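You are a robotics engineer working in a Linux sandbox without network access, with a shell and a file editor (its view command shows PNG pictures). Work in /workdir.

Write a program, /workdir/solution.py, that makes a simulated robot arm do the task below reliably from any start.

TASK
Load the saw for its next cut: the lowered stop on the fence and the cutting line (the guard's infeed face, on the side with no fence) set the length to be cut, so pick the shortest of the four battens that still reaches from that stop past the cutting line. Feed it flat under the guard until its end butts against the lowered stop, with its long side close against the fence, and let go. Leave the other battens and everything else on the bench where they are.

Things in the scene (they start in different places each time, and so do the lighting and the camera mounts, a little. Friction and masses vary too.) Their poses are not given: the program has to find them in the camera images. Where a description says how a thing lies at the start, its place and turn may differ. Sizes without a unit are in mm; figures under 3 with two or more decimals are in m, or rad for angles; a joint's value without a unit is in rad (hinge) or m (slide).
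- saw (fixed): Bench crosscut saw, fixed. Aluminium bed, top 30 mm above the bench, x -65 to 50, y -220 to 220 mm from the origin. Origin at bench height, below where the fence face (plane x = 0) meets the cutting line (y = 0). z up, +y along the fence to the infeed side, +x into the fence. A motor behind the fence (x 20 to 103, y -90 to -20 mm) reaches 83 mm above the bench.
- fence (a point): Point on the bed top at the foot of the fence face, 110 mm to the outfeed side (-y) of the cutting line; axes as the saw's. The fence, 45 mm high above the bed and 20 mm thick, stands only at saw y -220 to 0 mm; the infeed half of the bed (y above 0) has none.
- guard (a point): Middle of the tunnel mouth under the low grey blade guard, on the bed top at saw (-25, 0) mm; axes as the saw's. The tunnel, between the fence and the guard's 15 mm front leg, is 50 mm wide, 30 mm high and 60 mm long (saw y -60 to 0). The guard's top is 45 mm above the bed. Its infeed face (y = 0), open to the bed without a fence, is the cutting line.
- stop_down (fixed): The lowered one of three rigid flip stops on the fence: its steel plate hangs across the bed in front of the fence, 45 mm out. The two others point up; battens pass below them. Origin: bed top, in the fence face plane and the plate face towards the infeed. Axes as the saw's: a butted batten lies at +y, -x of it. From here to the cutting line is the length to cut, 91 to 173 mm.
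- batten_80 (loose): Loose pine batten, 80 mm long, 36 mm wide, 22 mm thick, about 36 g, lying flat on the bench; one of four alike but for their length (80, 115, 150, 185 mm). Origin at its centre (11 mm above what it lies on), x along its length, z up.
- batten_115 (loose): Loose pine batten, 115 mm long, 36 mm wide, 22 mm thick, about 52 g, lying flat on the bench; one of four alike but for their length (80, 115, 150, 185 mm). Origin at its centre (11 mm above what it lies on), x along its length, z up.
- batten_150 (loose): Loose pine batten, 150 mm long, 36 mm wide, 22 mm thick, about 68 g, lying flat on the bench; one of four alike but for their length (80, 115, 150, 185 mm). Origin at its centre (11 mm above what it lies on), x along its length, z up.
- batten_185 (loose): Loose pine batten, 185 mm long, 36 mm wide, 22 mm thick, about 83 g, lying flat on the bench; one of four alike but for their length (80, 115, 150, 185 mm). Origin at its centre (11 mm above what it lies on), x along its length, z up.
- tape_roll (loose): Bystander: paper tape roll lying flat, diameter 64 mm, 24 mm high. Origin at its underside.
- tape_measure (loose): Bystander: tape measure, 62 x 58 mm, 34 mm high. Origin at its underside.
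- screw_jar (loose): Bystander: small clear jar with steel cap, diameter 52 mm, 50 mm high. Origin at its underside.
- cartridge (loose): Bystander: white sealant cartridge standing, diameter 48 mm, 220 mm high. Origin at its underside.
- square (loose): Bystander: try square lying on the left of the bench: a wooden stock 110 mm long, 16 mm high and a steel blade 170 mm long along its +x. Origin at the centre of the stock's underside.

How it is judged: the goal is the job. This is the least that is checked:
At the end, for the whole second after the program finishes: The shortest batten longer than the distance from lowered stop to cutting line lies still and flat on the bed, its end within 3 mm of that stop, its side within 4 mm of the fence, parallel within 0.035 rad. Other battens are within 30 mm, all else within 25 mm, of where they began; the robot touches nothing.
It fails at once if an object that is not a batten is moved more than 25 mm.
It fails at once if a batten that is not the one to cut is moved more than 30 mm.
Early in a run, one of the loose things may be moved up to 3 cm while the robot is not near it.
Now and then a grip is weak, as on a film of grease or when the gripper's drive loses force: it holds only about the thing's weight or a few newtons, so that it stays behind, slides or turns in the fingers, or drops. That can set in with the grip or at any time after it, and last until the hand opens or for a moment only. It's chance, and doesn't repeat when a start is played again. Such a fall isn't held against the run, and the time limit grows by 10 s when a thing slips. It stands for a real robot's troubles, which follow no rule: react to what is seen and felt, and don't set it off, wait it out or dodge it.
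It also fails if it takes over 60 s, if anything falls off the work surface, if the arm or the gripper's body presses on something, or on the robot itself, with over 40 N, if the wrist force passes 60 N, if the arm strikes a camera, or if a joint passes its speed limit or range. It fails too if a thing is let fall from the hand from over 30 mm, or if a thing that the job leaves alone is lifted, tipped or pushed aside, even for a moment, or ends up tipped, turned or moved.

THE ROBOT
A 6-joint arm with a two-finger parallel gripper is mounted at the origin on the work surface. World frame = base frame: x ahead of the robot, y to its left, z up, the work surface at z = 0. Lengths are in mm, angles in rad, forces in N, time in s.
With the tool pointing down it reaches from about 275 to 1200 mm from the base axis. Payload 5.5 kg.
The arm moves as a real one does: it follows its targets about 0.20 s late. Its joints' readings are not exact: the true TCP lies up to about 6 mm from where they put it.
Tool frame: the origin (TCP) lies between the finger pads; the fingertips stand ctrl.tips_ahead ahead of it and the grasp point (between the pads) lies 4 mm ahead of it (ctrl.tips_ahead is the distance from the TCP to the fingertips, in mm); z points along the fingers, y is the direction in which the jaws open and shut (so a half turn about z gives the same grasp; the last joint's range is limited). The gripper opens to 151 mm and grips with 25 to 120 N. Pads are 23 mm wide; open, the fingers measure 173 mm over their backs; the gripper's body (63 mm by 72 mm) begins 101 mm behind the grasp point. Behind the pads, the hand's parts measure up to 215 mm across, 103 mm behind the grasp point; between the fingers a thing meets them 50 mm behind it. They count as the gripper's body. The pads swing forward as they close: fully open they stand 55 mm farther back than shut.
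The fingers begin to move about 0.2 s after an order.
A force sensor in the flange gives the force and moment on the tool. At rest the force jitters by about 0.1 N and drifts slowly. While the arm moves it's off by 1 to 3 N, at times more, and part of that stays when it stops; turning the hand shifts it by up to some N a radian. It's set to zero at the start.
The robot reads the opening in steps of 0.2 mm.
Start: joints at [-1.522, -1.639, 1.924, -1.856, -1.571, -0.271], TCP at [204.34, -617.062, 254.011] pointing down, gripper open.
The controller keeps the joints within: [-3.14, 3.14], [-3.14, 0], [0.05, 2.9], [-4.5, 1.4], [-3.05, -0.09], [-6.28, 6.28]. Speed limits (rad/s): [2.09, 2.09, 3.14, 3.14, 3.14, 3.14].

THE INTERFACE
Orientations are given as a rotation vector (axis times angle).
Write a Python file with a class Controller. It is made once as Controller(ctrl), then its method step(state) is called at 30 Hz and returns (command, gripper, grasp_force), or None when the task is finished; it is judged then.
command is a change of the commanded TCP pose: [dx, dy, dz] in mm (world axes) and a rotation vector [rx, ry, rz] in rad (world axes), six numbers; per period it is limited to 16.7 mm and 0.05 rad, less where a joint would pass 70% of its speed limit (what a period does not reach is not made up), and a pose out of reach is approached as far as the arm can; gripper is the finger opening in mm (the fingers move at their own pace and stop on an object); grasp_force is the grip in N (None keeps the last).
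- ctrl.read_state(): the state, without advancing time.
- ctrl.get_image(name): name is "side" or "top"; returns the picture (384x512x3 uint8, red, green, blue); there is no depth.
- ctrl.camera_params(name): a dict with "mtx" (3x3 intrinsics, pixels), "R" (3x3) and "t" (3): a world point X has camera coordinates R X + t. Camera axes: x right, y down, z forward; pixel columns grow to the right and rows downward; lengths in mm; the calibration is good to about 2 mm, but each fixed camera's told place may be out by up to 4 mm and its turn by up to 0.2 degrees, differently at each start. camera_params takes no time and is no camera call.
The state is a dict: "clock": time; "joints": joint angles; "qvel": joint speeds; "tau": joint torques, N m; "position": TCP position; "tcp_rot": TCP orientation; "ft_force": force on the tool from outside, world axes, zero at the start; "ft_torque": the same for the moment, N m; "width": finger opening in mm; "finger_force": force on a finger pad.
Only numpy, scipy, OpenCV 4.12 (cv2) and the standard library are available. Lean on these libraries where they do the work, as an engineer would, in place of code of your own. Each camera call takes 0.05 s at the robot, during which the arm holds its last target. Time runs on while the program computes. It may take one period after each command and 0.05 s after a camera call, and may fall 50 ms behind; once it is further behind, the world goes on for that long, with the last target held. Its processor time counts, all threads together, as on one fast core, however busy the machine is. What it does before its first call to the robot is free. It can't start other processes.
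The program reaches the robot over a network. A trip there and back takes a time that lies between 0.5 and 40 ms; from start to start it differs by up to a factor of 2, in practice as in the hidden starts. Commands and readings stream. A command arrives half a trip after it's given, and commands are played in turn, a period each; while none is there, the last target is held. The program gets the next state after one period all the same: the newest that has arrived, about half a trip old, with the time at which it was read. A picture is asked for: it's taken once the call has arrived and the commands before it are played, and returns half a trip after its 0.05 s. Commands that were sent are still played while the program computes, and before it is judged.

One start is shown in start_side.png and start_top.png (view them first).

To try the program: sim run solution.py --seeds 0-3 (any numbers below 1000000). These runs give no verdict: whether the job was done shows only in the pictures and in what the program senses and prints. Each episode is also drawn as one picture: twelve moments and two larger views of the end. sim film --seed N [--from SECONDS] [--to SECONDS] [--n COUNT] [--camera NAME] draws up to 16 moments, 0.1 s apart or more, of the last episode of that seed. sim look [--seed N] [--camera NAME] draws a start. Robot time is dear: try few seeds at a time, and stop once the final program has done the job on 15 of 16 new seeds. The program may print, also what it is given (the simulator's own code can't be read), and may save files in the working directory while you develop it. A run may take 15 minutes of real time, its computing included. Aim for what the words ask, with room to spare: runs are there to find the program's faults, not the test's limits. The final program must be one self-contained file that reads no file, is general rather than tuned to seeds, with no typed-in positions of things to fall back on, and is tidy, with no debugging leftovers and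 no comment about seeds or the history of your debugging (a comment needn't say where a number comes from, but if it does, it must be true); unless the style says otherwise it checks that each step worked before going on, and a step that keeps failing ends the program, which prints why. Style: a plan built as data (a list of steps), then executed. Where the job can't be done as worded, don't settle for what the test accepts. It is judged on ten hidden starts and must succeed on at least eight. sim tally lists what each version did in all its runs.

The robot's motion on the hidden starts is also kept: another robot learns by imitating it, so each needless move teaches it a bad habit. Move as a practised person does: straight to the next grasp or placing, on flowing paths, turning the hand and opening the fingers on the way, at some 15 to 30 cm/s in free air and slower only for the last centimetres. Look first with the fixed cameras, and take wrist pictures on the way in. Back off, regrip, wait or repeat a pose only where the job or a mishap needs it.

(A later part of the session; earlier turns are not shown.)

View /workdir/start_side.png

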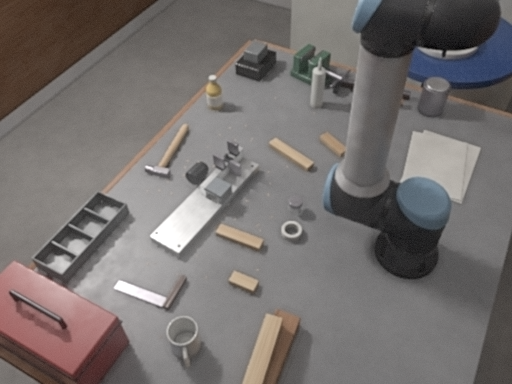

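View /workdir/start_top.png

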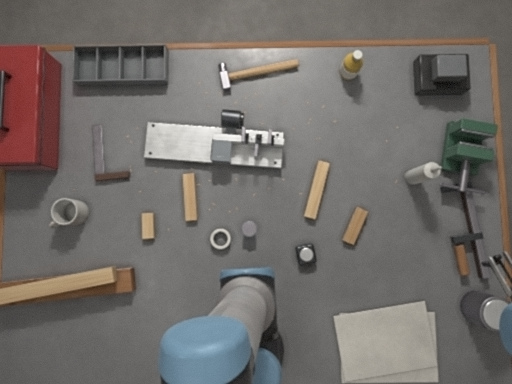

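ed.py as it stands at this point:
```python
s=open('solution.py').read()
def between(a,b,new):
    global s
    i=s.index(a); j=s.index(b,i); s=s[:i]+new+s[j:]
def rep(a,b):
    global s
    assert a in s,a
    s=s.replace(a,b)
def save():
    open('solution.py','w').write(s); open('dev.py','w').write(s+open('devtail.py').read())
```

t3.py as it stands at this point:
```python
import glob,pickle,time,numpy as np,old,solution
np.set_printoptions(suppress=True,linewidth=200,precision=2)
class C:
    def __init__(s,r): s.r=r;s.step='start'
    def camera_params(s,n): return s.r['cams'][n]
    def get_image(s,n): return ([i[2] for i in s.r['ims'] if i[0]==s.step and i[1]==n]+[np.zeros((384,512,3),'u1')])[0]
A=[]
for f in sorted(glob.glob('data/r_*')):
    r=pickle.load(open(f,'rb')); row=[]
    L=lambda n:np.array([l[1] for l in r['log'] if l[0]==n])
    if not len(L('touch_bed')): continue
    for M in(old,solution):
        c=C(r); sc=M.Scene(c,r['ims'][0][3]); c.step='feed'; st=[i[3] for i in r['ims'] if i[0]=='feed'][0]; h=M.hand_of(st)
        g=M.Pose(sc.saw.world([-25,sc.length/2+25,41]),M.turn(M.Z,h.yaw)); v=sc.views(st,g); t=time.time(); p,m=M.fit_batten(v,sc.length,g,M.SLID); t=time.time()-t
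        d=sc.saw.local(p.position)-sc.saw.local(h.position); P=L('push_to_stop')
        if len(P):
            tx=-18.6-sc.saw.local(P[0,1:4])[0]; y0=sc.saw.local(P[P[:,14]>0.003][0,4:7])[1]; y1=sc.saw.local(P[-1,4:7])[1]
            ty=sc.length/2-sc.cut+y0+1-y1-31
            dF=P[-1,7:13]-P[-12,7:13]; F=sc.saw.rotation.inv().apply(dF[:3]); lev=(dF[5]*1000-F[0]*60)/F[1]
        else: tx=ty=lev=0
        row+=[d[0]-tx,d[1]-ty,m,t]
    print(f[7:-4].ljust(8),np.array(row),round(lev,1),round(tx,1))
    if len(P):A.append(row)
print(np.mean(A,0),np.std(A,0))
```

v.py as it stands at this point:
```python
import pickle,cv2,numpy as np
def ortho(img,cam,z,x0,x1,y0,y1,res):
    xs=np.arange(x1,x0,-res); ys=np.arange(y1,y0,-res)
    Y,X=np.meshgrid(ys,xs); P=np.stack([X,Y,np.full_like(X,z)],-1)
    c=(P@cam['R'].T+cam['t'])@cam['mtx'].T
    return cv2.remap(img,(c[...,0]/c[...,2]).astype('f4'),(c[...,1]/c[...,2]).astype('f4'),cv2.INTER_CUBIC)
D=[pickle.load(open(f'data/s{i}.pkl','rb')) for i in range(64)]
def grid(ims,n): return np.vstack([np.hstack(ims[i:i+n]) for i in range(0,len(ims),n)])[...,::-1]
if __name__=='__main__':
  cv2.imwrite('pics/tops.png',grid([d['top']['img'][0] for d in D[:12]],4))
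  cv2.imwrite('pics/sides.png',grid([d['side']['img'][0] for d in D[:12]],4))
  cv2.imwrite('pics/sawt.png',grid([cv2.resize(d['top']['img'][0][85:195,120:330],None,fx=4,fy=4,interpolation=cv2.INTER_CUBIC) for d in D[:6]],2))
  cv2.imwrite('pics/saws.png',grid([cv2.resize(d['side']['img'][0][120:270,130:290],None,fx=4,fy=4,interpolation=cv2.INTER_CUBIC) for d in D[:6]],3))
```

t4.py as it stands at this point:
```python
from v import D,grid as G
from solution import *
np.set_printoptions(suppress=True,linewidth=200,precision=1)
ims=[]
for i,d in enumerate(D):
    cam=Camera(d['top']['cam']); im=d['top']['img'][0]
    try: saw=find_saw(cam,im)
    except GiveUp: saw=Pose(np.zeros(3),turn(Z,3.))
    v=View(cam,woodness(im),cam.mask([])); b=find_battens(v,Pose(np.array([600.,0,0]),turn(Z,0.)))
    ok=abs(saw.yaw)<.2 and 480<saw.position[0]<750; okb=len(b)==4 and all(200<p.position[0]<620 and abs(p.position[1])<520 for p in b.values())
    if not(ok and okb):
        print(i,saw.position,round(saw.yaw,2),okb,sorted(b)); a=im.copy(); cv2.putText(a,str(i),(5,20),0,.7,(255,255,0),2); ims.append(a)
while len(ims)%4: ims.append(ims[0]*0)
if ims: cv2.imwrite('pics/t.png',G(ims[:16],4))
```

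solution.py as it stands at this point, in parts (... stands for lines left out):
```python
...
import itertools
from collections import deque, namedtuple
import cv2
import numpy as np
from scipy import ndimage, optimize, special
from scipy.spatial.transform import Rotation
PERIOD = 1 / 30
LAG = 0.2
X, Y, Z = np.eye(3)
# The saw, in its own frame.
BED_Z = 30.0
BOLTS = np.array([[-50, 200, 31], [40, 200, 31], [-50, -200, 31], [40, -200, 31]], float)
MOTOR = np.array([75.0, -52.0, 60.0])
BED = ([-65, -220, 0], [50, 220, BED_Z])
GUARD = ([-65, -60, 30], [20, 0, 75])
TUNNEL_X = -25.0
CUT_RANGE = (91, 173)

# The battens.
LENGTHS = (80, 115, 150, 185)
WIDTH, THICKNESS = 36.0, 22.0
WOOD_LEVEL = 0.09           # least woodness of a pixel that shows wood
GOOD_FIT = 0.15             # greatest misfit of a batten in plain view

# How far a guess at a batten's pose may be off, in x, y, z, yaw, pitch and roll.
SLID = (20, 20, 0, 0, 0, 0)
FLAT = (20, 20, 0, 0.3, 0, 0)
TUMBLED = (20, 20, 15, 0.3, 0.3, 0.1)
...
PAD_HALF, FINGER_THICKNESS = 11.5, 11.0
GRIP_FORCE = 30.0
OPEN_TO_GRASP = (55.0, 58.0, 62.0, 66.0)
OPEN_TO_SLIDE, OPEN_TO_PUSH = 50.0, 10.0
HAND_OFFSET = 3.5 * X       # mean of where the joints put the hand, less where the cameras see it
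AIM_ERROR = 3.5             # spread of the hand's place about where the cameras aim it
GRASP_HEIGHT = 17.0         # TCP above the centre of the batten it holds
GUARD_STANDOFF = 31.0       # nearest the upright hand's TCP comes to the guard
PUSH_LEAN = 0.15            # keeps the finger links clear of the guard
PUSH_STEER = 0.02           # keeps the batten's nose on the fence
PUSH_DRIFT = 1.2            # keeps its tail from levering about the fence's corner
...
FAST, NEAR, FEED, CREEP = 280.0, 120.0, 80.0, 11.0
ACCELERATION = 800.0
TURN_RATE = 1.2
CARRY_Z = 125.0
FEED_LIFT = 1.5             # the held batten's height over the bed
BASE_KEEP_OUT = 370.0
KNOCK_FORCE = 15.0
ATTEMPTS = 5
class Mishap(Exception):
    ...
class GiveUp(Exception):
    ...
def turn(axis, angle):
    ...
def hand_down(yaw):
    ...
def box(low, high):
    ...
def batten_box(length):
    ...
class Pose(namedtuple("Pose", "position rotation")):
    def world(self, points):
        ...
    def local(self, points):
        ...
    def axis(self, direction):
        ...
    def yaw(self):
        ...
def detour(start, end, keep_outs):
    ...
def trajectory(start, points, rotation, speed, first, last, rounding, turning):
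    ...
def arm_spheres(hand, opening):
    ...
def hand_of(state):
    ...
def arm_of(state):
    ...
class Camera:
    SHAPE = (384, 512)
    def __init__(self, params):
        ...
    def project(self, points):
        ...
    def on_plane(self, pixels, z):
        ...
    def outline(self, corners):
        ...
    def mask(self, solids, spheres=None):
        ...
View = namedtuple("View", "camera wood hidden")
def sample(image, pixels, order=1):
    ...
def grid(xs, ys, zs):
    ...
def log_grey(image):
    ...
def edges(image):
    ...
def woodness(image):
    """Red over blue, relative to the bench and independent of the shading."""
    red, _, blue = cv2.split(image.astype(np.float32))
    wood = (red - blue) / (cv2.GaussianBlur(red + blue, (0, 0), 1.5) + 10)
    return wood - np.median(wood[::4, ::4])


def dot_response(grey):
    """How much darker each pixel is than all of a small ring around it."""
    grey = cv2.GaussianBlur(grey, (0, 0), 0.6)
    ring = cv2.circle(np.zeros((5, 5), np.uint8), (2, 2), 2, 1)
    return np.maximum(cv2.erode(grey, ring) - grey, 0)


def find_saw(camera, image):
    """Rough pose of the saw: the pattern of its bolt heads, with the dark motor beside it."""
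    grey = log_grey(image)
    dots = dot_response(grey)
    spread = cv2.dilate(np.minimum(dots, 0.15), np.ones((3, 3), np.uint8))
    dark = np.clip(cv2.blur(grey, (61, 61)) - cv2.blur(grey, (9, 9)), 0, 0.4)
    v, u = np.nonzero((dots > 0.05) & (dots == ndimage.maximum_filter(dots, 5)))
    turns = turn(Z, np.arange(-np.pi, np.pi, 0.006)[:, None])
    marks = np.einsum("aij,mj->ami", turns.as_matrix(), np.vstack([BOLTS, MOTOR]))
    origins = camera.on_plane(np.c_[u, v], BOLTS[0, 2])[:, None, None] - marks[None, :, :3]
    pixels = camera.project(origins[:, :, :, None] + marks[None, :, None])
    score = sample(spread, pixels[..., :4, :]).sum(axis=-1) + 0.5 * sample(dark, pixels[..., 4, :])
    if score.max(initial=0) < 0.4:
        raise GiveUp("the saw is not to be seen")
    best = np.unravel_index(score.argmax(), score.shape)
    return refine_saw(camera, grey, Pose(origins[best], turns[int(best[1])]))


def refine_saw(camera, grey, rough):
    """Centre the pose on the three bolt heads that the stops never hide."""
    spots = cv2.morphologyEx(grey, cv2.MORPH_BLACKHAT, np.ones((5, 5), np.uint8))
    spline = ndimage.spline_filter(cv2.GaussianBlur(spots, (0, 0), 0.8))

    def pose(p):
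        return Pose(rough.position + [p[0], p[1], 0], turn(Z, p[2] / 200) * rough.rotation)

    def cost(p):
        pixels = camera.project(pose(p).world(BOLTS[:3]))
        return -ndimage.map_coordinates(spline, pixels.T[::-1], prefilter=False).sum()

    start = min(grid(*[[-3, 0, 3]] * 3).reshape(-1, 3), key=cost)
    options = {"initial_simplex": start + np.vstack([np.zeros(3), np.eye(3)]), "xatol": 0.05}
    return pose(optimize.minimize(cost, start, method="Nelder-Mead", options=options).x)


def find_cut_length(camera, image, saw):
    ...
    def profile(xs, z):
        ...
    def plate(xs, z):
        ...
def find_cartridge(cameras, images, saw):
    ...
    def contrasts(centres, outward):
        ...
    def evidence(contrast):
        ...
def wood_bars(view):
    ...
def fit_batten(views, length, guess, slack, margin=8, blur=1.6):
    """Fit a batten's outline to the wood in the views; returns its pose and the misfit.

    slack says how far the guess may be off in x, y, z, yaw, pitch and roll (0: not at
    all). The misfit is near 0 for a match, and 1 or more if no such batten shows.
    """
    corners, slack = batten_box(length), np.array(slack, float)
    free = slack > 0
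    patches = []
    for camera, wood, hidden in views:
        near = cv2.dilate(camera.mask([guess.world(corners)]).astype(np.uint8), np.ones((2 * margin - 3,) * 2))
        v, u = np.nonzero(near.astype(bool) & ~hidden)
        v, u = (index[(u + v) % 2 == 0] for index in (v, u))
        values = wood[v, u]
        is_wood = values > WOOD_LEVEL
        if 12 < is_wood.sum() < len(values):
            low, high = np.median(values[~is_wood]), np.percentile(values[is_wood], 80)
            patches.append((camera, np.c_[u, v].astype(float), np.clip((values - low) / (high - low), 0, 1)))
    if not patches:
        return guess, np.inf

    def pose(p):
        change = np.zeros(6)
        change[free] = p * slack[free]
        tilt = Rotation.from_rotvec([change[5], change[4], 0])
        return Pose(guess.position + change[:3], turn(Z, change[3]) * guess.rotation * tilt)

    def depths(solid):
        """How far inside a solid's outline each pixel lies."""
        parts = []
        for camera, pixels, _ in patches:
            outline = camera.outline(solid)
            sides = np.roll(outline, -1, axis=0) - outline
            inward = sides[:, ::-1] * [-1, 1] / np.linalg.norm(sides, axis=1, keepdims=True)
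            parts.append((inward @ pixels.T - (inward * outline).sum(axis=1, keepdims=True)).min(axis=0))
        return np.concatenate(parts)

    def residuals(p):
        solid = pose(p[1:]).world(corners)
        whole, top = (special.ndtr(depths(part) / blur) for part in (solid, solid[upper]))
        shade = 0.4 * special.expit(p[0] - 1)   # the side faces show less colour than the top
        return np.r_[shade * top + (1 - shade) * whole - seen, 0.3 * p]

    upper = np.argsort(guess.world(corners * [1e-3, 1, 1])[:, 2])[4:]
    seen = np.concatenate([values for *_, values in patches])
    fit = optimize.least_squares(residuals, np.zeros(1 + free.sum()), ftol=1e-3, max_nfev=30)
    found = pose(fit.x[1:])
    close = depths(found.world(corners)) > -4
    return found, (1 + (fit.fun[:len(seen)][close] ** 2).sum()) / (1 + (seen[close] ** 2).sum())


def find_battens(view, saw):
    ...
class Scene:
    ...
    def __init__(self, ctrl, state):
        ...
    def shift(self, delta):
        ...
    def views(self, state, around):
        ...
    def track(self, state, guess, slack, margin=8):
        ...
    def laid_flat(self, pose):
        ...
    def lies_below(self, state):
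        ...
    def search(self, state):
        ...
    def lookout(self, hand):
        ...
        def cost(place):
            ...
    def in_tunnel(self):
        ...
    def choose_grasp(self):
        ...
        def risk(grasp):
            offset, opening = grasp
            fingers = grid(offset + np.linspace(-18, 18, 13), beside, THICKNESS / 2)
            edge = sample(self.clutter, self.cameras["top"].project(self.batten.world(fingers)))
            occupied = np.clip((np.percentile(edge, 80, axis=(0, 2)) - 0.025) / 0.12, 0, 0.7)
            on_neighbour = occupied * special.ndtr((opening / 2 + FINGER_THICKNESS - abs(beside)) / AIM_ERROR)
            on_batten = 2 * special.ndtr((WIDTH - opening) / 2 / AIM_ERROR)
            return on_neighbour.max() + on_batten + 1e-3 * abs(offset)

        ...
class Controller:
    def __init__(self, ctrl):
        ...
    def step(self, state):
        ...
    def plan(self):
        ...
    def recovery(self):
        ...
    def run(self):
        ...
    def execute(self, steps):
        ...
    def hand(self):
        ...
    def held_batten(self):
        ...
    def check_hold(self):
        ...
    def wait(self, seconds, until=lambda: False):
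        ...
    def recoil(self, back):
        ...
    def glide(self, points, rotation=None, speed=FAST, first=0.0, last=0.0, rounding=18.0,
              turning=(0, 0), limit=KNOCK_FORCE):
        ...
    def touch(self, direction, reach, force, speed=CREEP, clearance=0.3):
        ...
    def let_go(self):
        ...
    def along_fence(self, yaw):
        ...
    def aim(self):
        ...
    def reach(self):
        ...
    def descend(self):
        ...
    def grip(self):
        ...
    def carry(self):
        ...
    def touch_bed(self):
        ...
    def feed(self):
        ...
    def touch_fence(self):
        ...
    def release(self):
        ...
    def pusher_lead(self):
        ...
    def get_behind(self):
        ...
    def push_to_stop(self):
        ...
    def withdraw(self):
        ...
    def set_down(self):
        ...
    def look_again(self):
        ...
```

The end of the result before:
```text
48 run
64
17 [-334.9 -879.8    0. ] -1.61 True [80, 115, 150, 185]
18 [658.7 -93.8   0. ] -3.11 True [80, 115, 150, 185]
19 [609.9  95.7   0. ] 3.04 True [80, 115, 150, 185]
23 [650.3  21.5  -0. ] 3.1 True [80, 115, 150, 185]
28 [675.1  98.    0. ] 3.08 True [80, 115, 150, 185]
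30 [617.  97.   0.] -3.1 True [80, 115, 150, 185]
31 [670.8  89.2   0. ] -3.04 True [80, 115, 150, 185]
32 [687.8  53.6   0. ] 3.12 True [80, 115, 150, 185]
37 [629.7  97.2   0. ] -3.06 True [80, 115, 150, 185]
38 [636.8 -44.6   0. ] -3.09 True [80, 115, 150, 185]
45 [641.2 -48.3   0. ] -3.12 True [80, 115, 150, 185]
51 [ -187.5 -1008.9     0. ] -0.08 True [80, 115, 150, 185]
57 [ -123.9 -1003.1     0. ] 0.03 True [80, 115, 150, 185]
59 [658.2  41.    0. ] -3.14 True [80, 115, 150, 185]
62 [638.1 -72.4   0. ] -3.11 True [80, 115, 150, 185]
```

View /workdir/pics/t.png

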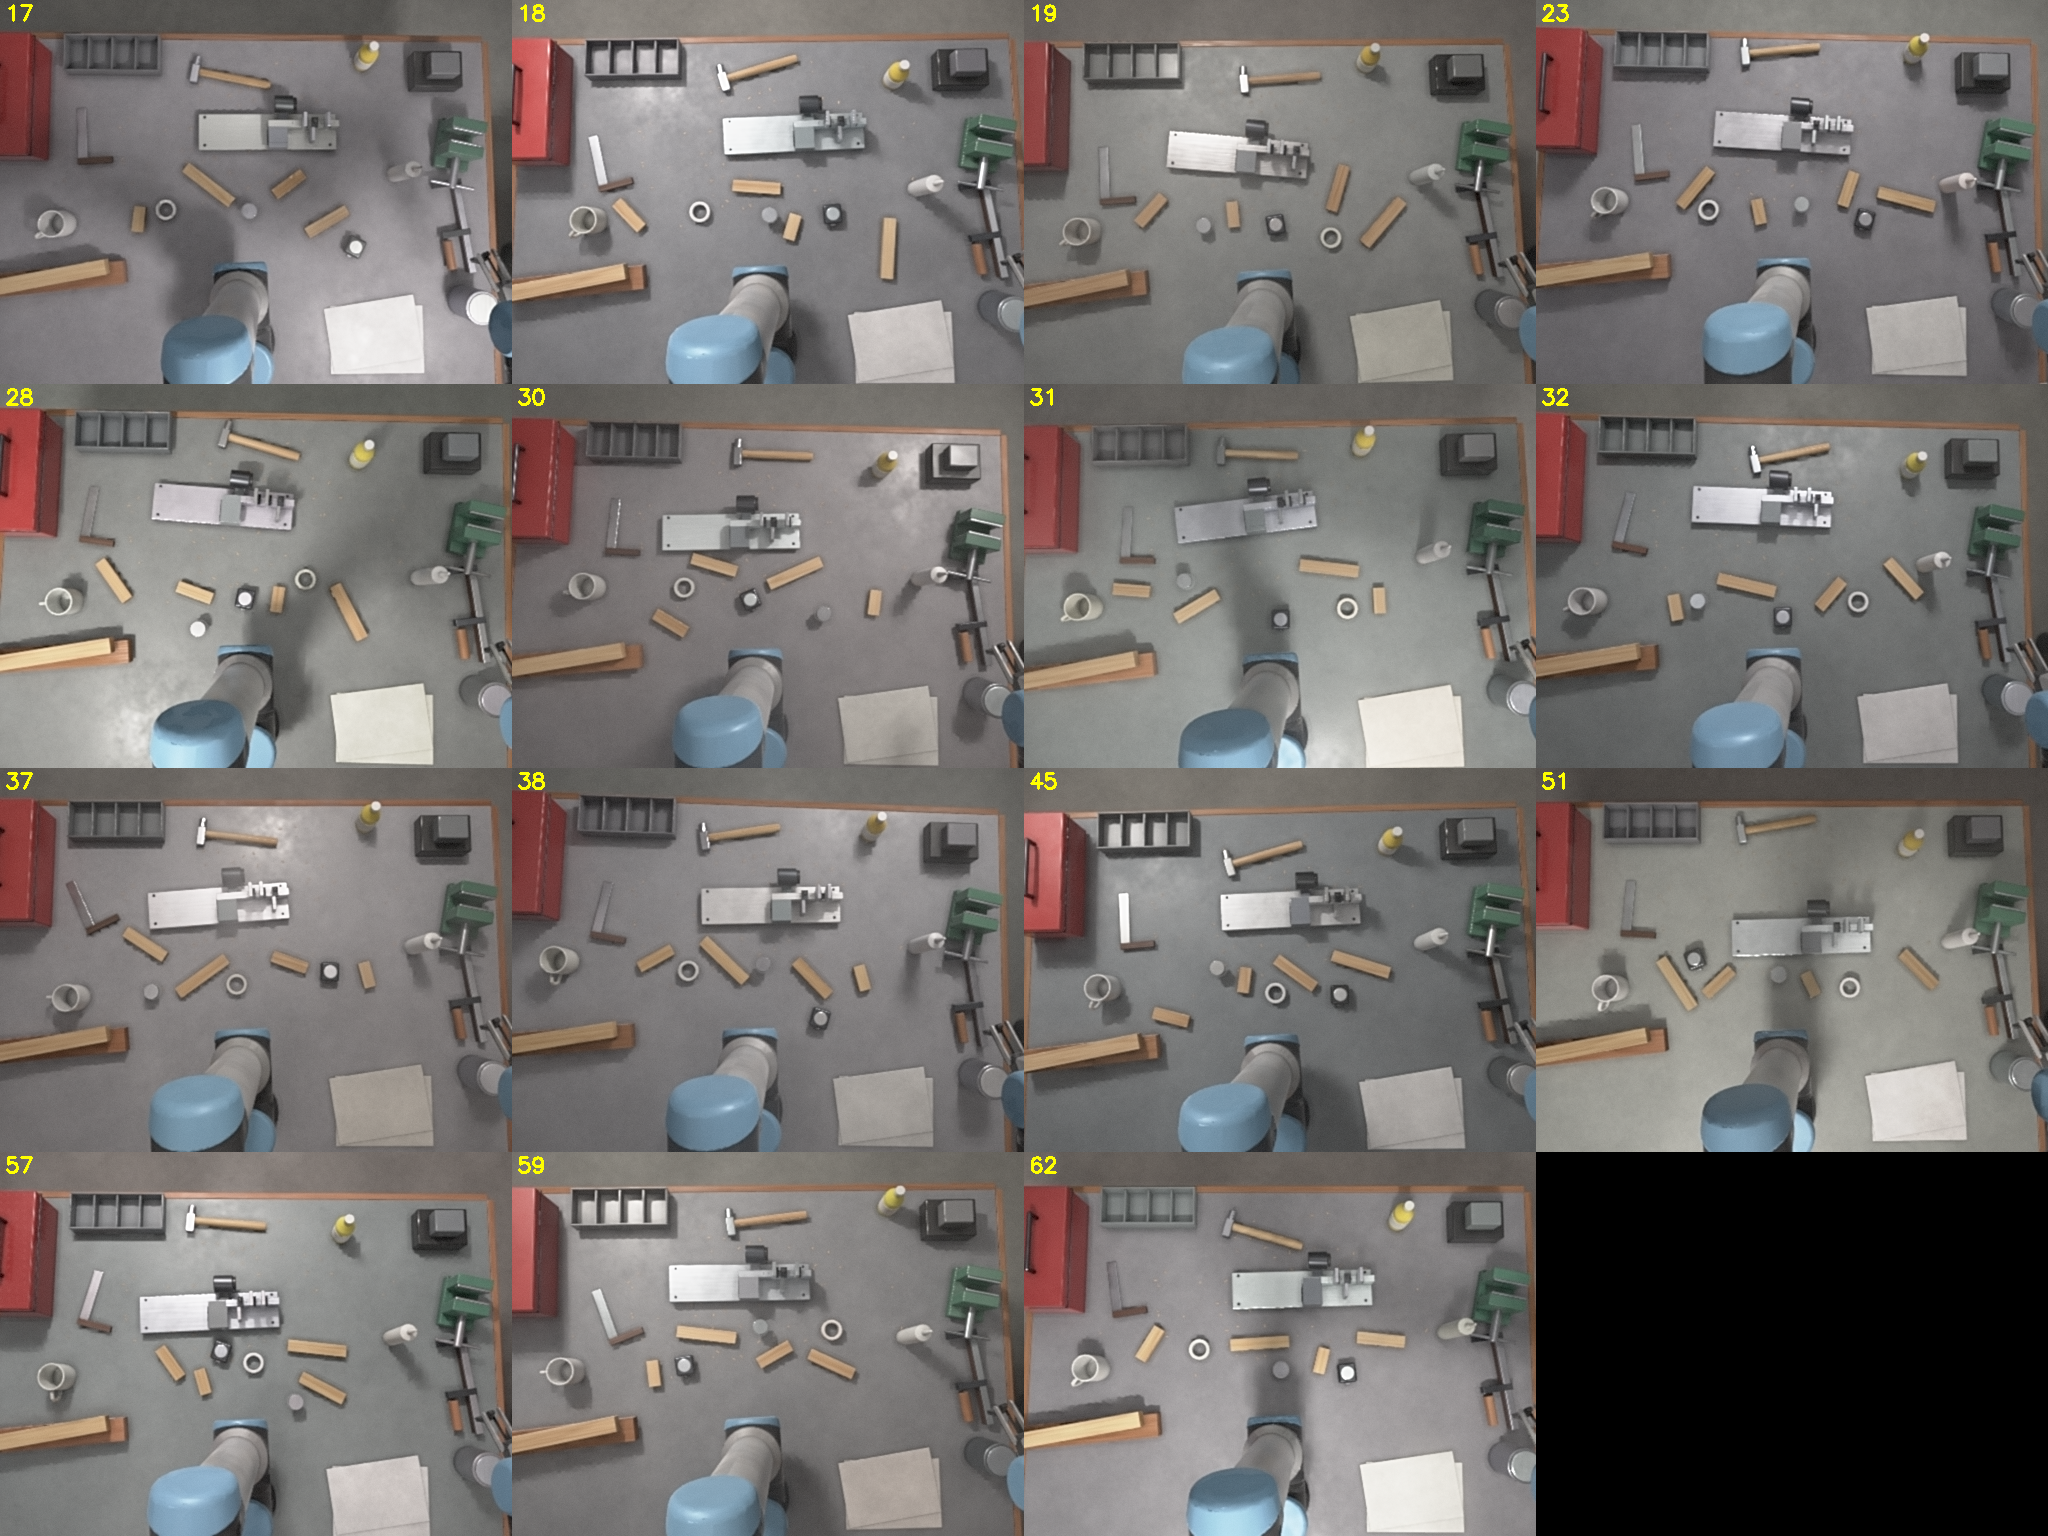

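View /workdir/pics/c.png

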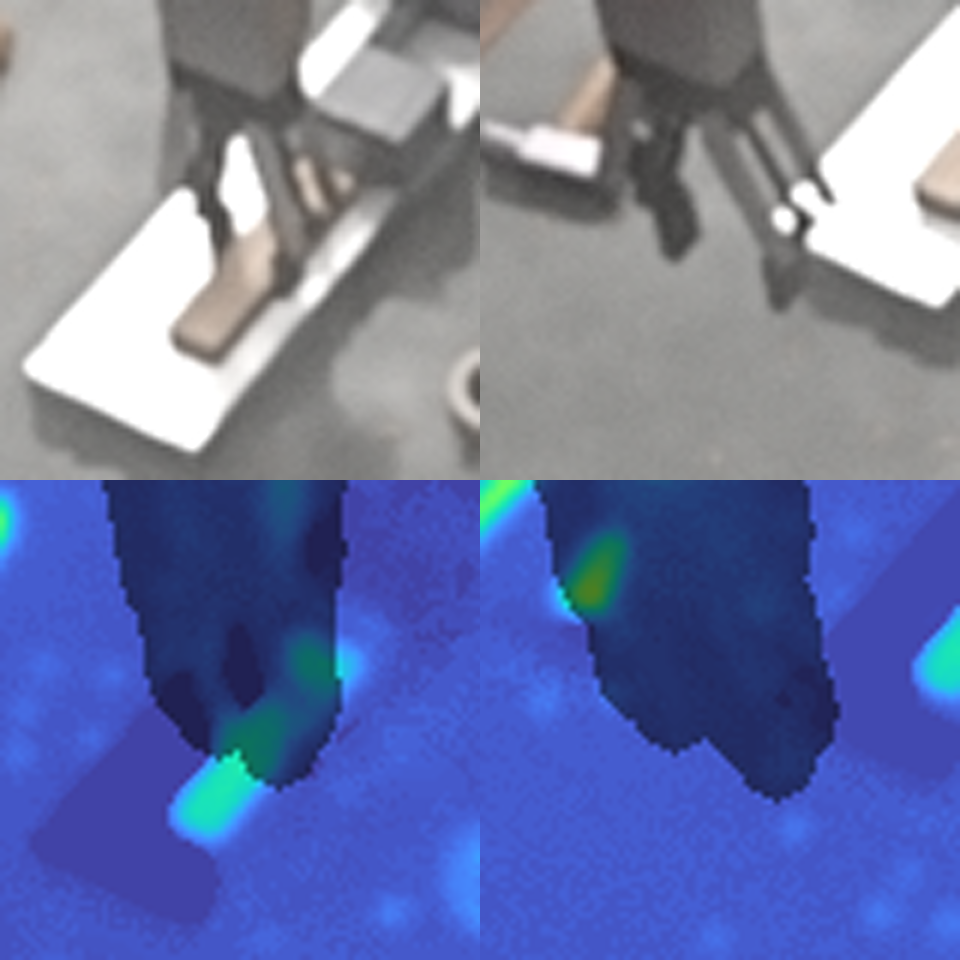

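```bash
cd /workdir; cp solution.py old.py; python3 - <<'E'
from ed import *
between('def find_saw','def refine_saw','''def find_saw(camera, image):
    """Pose of the saw, which faces the robot: four bolt heads, a dark motor, a plain infeed, a row of stops."""
    grey = log_grey(image)
    dots = np.pad(dot_response(grey)[8:-8, 8:-8], 8)
    spread = cv2.dilate(np.minimum(dots, 0.15), np.ones((3, 3), np.uint8))
    dark = np.clip(cv2.blur(grey, (61, 61)) - cv2.blur(grey, (9, 9)), 0, 0.6)
    busy = np.minimum(cv2.blur(edges(image), (15, 15)), 0.08)
    cues = [*((bolt, spread) for bolt in BOLTS), (MOTOR, 0.25 * dark), ([10, -135, 85], 2 * busy),
            ([-8, 70, BED_Z], -2 * busy), ([-8, 150, BED_Z], -2 * busy)]

    v, u = np.nonzero((dots > 0.05) & (dots == ndimage.maximum_filter(dots, 5)))
    turns = turn(Z, np.arange(-np.pi / 2, np.pi / 2, 0.006)[:, None])
    marks = np.einsum("aij,mj->ami", turns.as_matrix(), [place for place, _ in cues])
    origins = camera.on_plane(np.c_[u, v], BOLTS[0, 2])[:, None, None] - marks[None, :, :3]
    pixels = camera.project(origins[:, :, :, None] + marks[None, :, None])
    score = sum(sample(response, pixels[..., i, :]) for i, (_, response) in enumerate(cues))
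    if score.max(initial=0) < 0.35:
        raise GiveUp("the saw is not to be seen")
    best = np.unravel_index(score.argmax(), score.shape)
    return refine_saw(camera, grey, Pose(origins[best], turns[int(best[1])]))


''')
rep("cv2.GaussianBlur(red + blue, (0, 0), 1.5)","cv2.GaussianBlur(np.minimum(red + blue, 340), (0, 0), 1.5)")
rep("independent of the shading","largely independent of shade and glare")
rep('''        is_wood = values > WOOD_LEVEL
        if 12 < is_wood.sum() < len(values):
''','''        if len(values) < 40:
            continue
        plain, woodiest = np.percentile(values, 25), np.sort(values)[-12]
        if woodiest - plain > WOOD_LEVEL / 2:
            is_wood = values > (plain + woodiest) / 2
''')
rep('''            return on_neighbour.max() + on_batten''','''            body = [40, opening / 2 + 32]
            room = np.linalg.norm(np.maximum(abs(cartridge - [offset, 0]) - body, 0)) - CARTRIDGE_RADIUS
            on_cartridge = special.ndtr(-room / (2 * AIM_ERROR))
            return on_neighbour.max() + on_batten + on_cartridge''')
rep("44:63:2]\n","44:63:2]\n        cartridge = self.batten.local(self.cartridge)[:2]\n")
rep("CUT_RANGE = (91, 173)\n","CUT_RANGE = (91, 173)\n\nCARTRIDGE_RADIUS = 24.0\n")
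save()
E
rm data/r_fail.pkl data/r_-329*; python3 t4.py; python3 t3.py; cat > t5.py <<'E'
from v import D,grid as G
from solution import *
np.set_printoptions(suppress=True,linewidth=200,precision=1)
class C:
    def __init__(s,d,k): s.d=d;s.k=k
    def camera_params(s,n): return s.d[n]['cam']
    def get_image(s,n): return s.d[n]['img'][s.k]
st=dict(position=np.array([204.3,-617,254]),tcp_rot=[-2.5468,1.8394,0],width=151)
ims=[]
for i,d in enumerate(D):
    a,b=[Scene(C(d,k),st) for k in(0,1)]; cam=a.cameras['top']
    print(i,a.saw.position[:2],'%.3f %.4f'%(a.saw.yaw,b.saw.yaw-a.saw.yaw),(b.saw.position-a.saw.position)[:2],'gap',((cam.centre-Camera(d['top']['cam']).centre-HAND_OFFSET)/.4)[:2],a.cut,b.cut,a.cartridge[:2].round(),np.array(a.choose_grasp()),round(np.linalg.norm(a.batten.position-a.cartridge)))
    px=cam.project(a.saw.world(grid(np.arange(55,-70,-.8),np.arange(-25,-225,-.8),78)[:,:,0])).astype('f4')
    m=cv2.remap(d['top']['img'][0],px[...,0],px[...,1],2); m[-22:,int((a.cut-25)/.8)]=(255,0,0); cv2.putText(m,str(i),(2,80),0,.6,(255,255,0),2); ims.append(m)
cv2.imwrite('pics/t.png',G(ims,8))
E
python3 t5.py
```

View /workdir/pics/t.png

```text
532_46   [-0.94 -3.29  0.02  0.01 -0.86 -3.59  0.02  0.02] -4.4 7.0
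542_145  [0.4  0.32 0.02 0.02 0.42 0.28 0.02 0.02] -2.6 -2.4
570_-36  [-1.53 -5.7   0.03  0.02 -1.55 -5.47  0.03  0.02] -1.8 0.6
579_108  [-0.33  1.65  0.02  0.01 -0.42  1.55  0.02  0.01] -3.5 -1.5
582_109  [-0.36 -1.14  0.02  0.01 -0.44 -1.24  0.01  0.01] -5.1 -1.4
583_-95  [0.31 0.5  0.04 0.01 0.29 0.53 0.04 0.01] -3.5 -2.3
587_-94  [0.24 4.55 0.04 0.01 0.22 4.56 0.04 0.01] -6.8 -2.2
597_-83  [0.64 2.39 0.02 0.01 0.53 2.54 0.03 0.01] -5.5 -2.3
606_98   [-0.77 -1.65  0.02  0.01 -0.75 -1.63  0.02  0.01] -8.5 2.0
615_18   [-0.31  0.31  0.03  0.02 -0.3   0.34  0.03  0.02] -4.1 -0.5
624_32   [-3.25  0.36  0.03  0.01 -3.05  0.31  0.03  0.01] -2.8 0.2
645_-22  [-0.9  -4.59  0.03  0.02 -0.93 -4.58  0.03  0.02] -3.7 0.7
650_-49  [ -2.98 -10.86   0.14   0.01  -3.09  -8.59   0.09   0.01] 0 0
653_-49  [ -2.25 -10.91   0.13   0.02  -2.35  -8.12   0.09   0.01] -6.3 -0.5
663_51   [-0.29 -0.06  0.03  0.01 -0.28  0.    0.03  0.01] -11.3 0.1
666_51   [-0.19  1.12  0.03  0.01 -0.2   1.14  0.03  0.01] -11.6 0.3
668_-91  [-0.49  0.49   inf  0.   -5.71 -9.93  0.09  0.02] 0 0
673_124  [-0.94  0.64  0.06  0.01 -0.6   0.64  0.05  0.01] -5.1 -2.5
676_171  [-0.73 -0.59  0.02  0.01 -0.67 -0.75  0.02  0.01] 0 0
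677_21   [0.07 0.89 0.03 0.01 0.09 0.93 0.03 0.01] -2.7 -1.3
678_-27  [-1.79  5.24  0.04  0.01 -1.74  5.4   0.04  0.01] -22.2 2.1
680_172  [-1.08 -1.55  0.02  0.01 -0.99 -1.47  0.02  0.01] -7.0 -0.1
681_-26  [-2.51  4.15  0.04  0.01 -2.46  4.38  0.04  0.01] -7.8 2.7
701_-5   [-2.64 -0.65  0.04  0.01 -2.67 -0.64  0.04  0.01] -2.3 -2.8
702_-53  [-2.16 -6.84  0.06  0.02 -1.87 -6.09  0.04  0.01] -13.8 -2.1
704_-5   [-3.25 33.47  0.04  0.01 -3.27 33.48  0.04  0.01] 15.4 -2.3
709_65   [-2.14  1.    0.02  0.01 -2.17  0.97  0.02  0.01] 0.9 0.1
710_-6   [-3.23 -6.28  0.04  0.01 -3.25 -6.27  0.04  0.01] -0.1 -2.2
710_14   [-1.53 -0.7   0.03  0.01 -1.54 -0.68  0.03  0.01] -2.1 1.2
710_50   [ 0.94 -2.63  0.01  0.01  0.98 -2.59  0.01  0.01] -4.9 -2.3
[-1.1   0.39  0.03  0.01 -1.08  0.54  0.03  0.01] [1.23 7.4  0.02 0.   1.21 7.24 0.02 0.  ]
0 [713.2  65.6] -0.119 -0.0002 [-0.1 -0. ] gap [-9.7  4.1] 127.0 127.0 [ 525. -508.] [ 0. 66.] 953
1 [546.3 145. ] 0.105 0.0000 [-0.  -0.1] gap [ 0.2 -7.6] 100.0 101.0 [ 489. -448.] [ 0. 66.] 126
2 [573.5 -36.6] 0.020 0.0003 [ 0. -0.] gap [ 0.7 -1.4] 164.0 164.0 [ 519. -471.] [ 0. 66.] 180
3 [704.6  -5.6] -0.104 -0.0001 [-0. -0.] gap [2.  5.8] 98.0 98.0 [ 559. -468.] [ 0. 66.] 208
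4 [536.3  46.1] -0.097 0.0002 [-0.  -0.1] gap [4.1 5.2] 130.0 130.0 [ 475. -513.] [ 0. 66.] 204
5 [618.9  18.6] -0.056 -0.0003 [-0.  0.] gap [1.5 1.9] 126.0 126.0 [ 504. -509.] [ 0. 66.] 195
6 [628.  33.] -0.064 0.0001 [-0. -0.] gap [4.1 3.1] 168.0 168.0 [ 500. -494.] [ 0. 55.] 827
7 [649.2 -22.3] -0.027 -0.0004 [-0.1 -0.1] gap [3.8 1.2] 134.0 134.0 [ 530. -515.] [ 0. 66.] 294
8 [680.4 172.2] 0.067 -0.0002 [-0.  0.] gap [-3.  -5.4] 131.0 132.0 [ 537. -502.] [ 0. 66.] 633
9 [681.7 -27. ] 0.065 -0.0003 [-0. -0.] gap [-6.8 11.6] 93.0 93.0 [ 506. -480.] [ 0. 66.] 311
10 [582.7 109.1] -0.112 0.0000 [0.1 0. ] gap [ 8. -0.] 168.0 168.0 [ 487. -505.] [ 0. 66.] 863
11 [587.1 -94.8] -0.087 0.0003 [ 0.1 -0.1] gap [-4.4  7.1] 127.0 127.0 [ 517. -452.] [ 0. 55.] 279
12 [713.9  14.9] -0.080 -0.0001 [0.1 0. ] gap [2.  1.4] 101.0 101.0 [ 519. -489.] [ 0. 55.] 316
13 [666.8  51.6] -0.058 -0.0002 [-0.1 -0.1] gap [-6.5  0.8] 92.0 92.0 [ 541. -445.] [ 0. 66.] 695
14 [653.7 -49.7] 0.089 -0.0001 [ 0.1 -0. ] gap [ 4.  -3.5] 131.0 130.0 [ 565. -511.] [ 0. 66.] 397
15 [677.3 125. ] -0.107 0.0001 [-0.  -0.1] gap [-3.7 -0.3] 127.0 126.0 [ 502. -495.] [ 0. 66.] 657
16 [698.5 -53.4] -0.096 -0.0001 [-0.  0.] gap [-4.1  3.6] 164.0 164.0 [ 467. -499.] [ 0. 66.] 167
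17 [673.3 -77.5] 0.007 0.0004 [0.1 0. ] gap [ 5.2 -0.3] 133.0 133.0 [ 531. -485.] [ 0. 66.] 265
18 [672.  -91.5] 0.035 -0.0000 [ 0. -0.] gap [-0.5  3.4] 133.0 133.0 [ 478. -449.] [ 0. 66.] 475
19 [619.8  94.5] -0.100 0.0006 [ 0.1 -0. ] gap [-9.  -1.6] 172.0 172.0 [ 530. -466.] [ 0. 66.] 173
20 [676.9  21.4] 0.003 -0.0004 [-0.1 -0.1] gap [  7.3 -11.1] 96.0 96.0 [ 496. -499.] [ 0. 66.] 154
21 [596.1 -83.6] 0.048 0.0005 [0.1 0. ] gap [6.6 0.3] 166.0 166.0 [ 501. -505.] [ 0. 66.] 729
22 [668.2 -91.6] -0.030 0.0004 [-0.   0.1] gap [1.9 0.1] 133.0 133.0 [ 524. -505.] [ 0. 66.] 178
23 [661.   22.9] -0.040 0.0001 [0. 0.] gap [-7.6  4.4] 93.0 93.0 [ 495. -503.] [ 0. 66.] 312
24 [652.6 105.8] -0.109 -0.0001 [-0.1  0. ] gap [ 1.8 -1.6] 171.0 171.0 [ 519. -496.] [ 0. 66.] 872
25 [691.1  14.2] -0.055 0.0002 [-0.1  0. ] gap [-5.9  4.2] 161.0 161.0 [ 531. -483.] [ 0. 66.] 143
26 [712.2  75.5] 0.024 0.0003 [-0.1  0.1] gap [ 6.9 -1.4] 91.0 91.0 [ 551. -451.] [ 0. 66.] 550
27 [568.2 -57.1] -0.006 -0.0004 [-0. -0.] gap [-9.6 -4.6] 169.0 169.0 [270. -87.] [ 0. 62.] 316
28 [686.7  98.2] -0.060 -0.0003 [-0.   0.1] gap [-5.   1.3] 169.0 170.0 [ 467. -519.] [ 0. 66.] 243
29 [659.9  21. ] -0.043 0.0002 [0.1 0. ] gap [ 2.7 -3.2] 141.0 141.0 [ 475. -456.] [ 0. 66.] 751
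30 [629.3  97.1] 0.037 0.0004 [0.  0.1] gap [-3.2 -0.1] 125.0 125.0 [ 482. -515.] [-12.5  55. ] 665
31 [682.2  90.8] 0.107 0.0004 [ 0.1 -0.1] gap [-5.7  0.9] 108.0 108.0 [ 541. -465.] [ 0. 66.] 921
32 [702.2  53.5] -0.023 -0.0001 [-0.  0.] gap [ 2.2 -0.9] 161.0 161.0 [ 514. -460.] [ 0. 66.] 563
33 [706.3  52.3] 0.050 0.0001 [0.1 0. ] gap [1.2 0.7] 138.0 138.0 [ 529. -520.] [ 0. 66.] 660
34 [695.  15.] -0.045 0.0004 [0. 0.] gap [ 0.6 -2.2] 130.0 127.0 [ 499. -501.] [ 0. 66.] 312
35 [705.2  12.1] 0.031 0.0002 [-0.  -0.1] gap [-3.9  2.8] 114.0 114.0 [ 452. -509.] [ 0. 66.] 914
36 [639.2 -21.9] -0.106 -0.0003 [ 0.  -0.1] gap [7.6 2.2] 128.0 128.0 [ 537. -464.] [ 0. 66.] 416
37 [645.6  93.2] 0.080 -0.0002 [-0. -0.] gap [  5.4 -12.5] 167.0 167.0 [ 506. -510.] [ 0. 66.] 658
38 [651.3 -43.1] 0.047 0.0000 [ 0. -0.] gap [2.3 1.7] 90.0 90.0 [ 524. -504.] [ 0. 66.] 822
39 [604.3  43.6] 0.082 -0.0002 [-0. -0.] gap [ 1.  -6.6] 99.0 100.0 [ 479. -478.] [ 0. 66.] 194
40 [662.1  97.7] 0.075 0.0002 [0.  0.1] gap [-4.1  6.8] 94.0 94.0 [ 532. -487.] [ 0. 66.] 894
41 [661.1 -49.9] 0.114 -0.0002 [-0.1 -0. ] gap [ 1.3 -4.8] 160.0 160.0 [ 519. -512.] [ 0. 66.] 747
42 [699.6  -0.7] -0.097 -0.0004 [-0.   0.1] gap [-8.3 -0.3] 100.0 100.0 [ 510. -450.] [ 0. 58.] 345
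43 [673.  -81.1] 0.029 0.0001 [0. 0.] gap [0.9 3.4] 99.0 101.0 [ 499. -469.] [ 0. 66.] 539
44 [569.9 -76.9] 0.044 0.0003 [-0. -0.] gap [-1.9  6.2] 92.0 92.0 [ 548. -508.] [ 0. 66.] 929
45 [654.8 -47.6] 0.027 0.0001 [0.  0.1] gap [0. 1.] 135.0 136.0 [ 529. -445.] [ 0. 58.] 393
46 [686.4  47.5] -0.070 -0.0001 [ 0.  -0.1] gap [-5.9 -1.9] 165.0 165.0 [ 511. -506.] [ 0. 66.] 174
47 [646.9 131.8] 0.114 0.0002 [-0.  0.] gap [2.5 6.9] 169.0 169.0 [ 540. -517.] [ 0. 66.] 735
48 [636.3 114.3] -0.118 0.0002 [0. 0.] gap [ 3.9 -1.2] 90.0 90.0 [ 475. -500.] [ 0. 66.] 234
49 [698.1 -27.6] 0.106 -0.0003 [-0. -0.] gap [ 1.3 -1.2] 94.0 94.0 [ 529. -515.] [ 0. 55.] 734
50 [689.2  49.3] -0.067 -0.0001 [-0. -0.] gap [8.5 2.2] 170.0 170.0 [ 452. -514.] [ 0. 66.] 856
51 [551.5 -54.1] 0.022 -0.0001 [-0.1 -0. ] gap [-8.5  4.6] 96.0 96.0 [ 520. -528.] [ 0. 62.] 747
52 [ 617.1 -107. ] -0.040 0.0002 [ 0. -0.] gap [ 2.3 -6.3] 101.0 101.0 [ 494. -468.] [ 0. 62.] 242
53 [ 647.4 -101.7] 0.052 -0.0001 [-0. -0.] gap [-4.6  5.6] 135.0 135.0 [ 497. -493.] [ 0. 66.] 858
54 [600.5 -29.6] -0.068 -0.0002 [-0.1 -0.1] gap [-0.2  1.9] 124.0 124.0 [ 498. -514.] [ 0. 66.] 374
55 [713.7  27.3] -0.031 -0.0005 [-0.1  0. ] gap [-3.3  3.1] 103.0 103.0 [ 502. -459.] [ 0. 66.] 260
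56 [ 551.8 -167.8] 0.117 0.0001 [0.  0.1] gap [-9.9  5.7] 160.0 160.0 [ 500. -498.] [23.1 58. ] 349
57 [596.9 115.7] 0.048 -0.0002 [0. 0.] gap [-5.9 -4.9] 91.0 91.0 [ 506. -457.] [ 0. 66.] 699
58 [644.6 123.8] -0.053 -0.0004 [0.1 0. ] gap [2.  3.1] 91.0 91.0 [ 534. -454.] [ 0. 58.] 721
59 [672.2  46. ] 0.005 -0.0001 [-0.  0.] gap [ 1.3 12.2] 126.0 126.0 [ 479. -450.] [ 0. 62.] 224
60 [713.   57.5] -0.045 0.0003 [-0.1  0. ] gap [-8.4 -1.8] 174.0 173.0 [ 485. -456.] [ 0. 62.] 343
61 [621.4  34. ] -0.067 0.0000 [-0.  0.] gap [-6.4 -2. ] 166.0 166.0 [ 511. -486.] [ 0. 66.] 356
62 [656.1 -70. ] 0.034 0.0001 [-0. -0.] gap [11.6  4.7] 128.0 128.0 [ 513. -518.] [ 0. 66.] 199
63 [606.7 -15. ] -0.049 -0.0002 [0. 0.] gap [-4.7 -5.3] 128.0 128.0 [ 517. -517.] [ 0. 66.] 289
```

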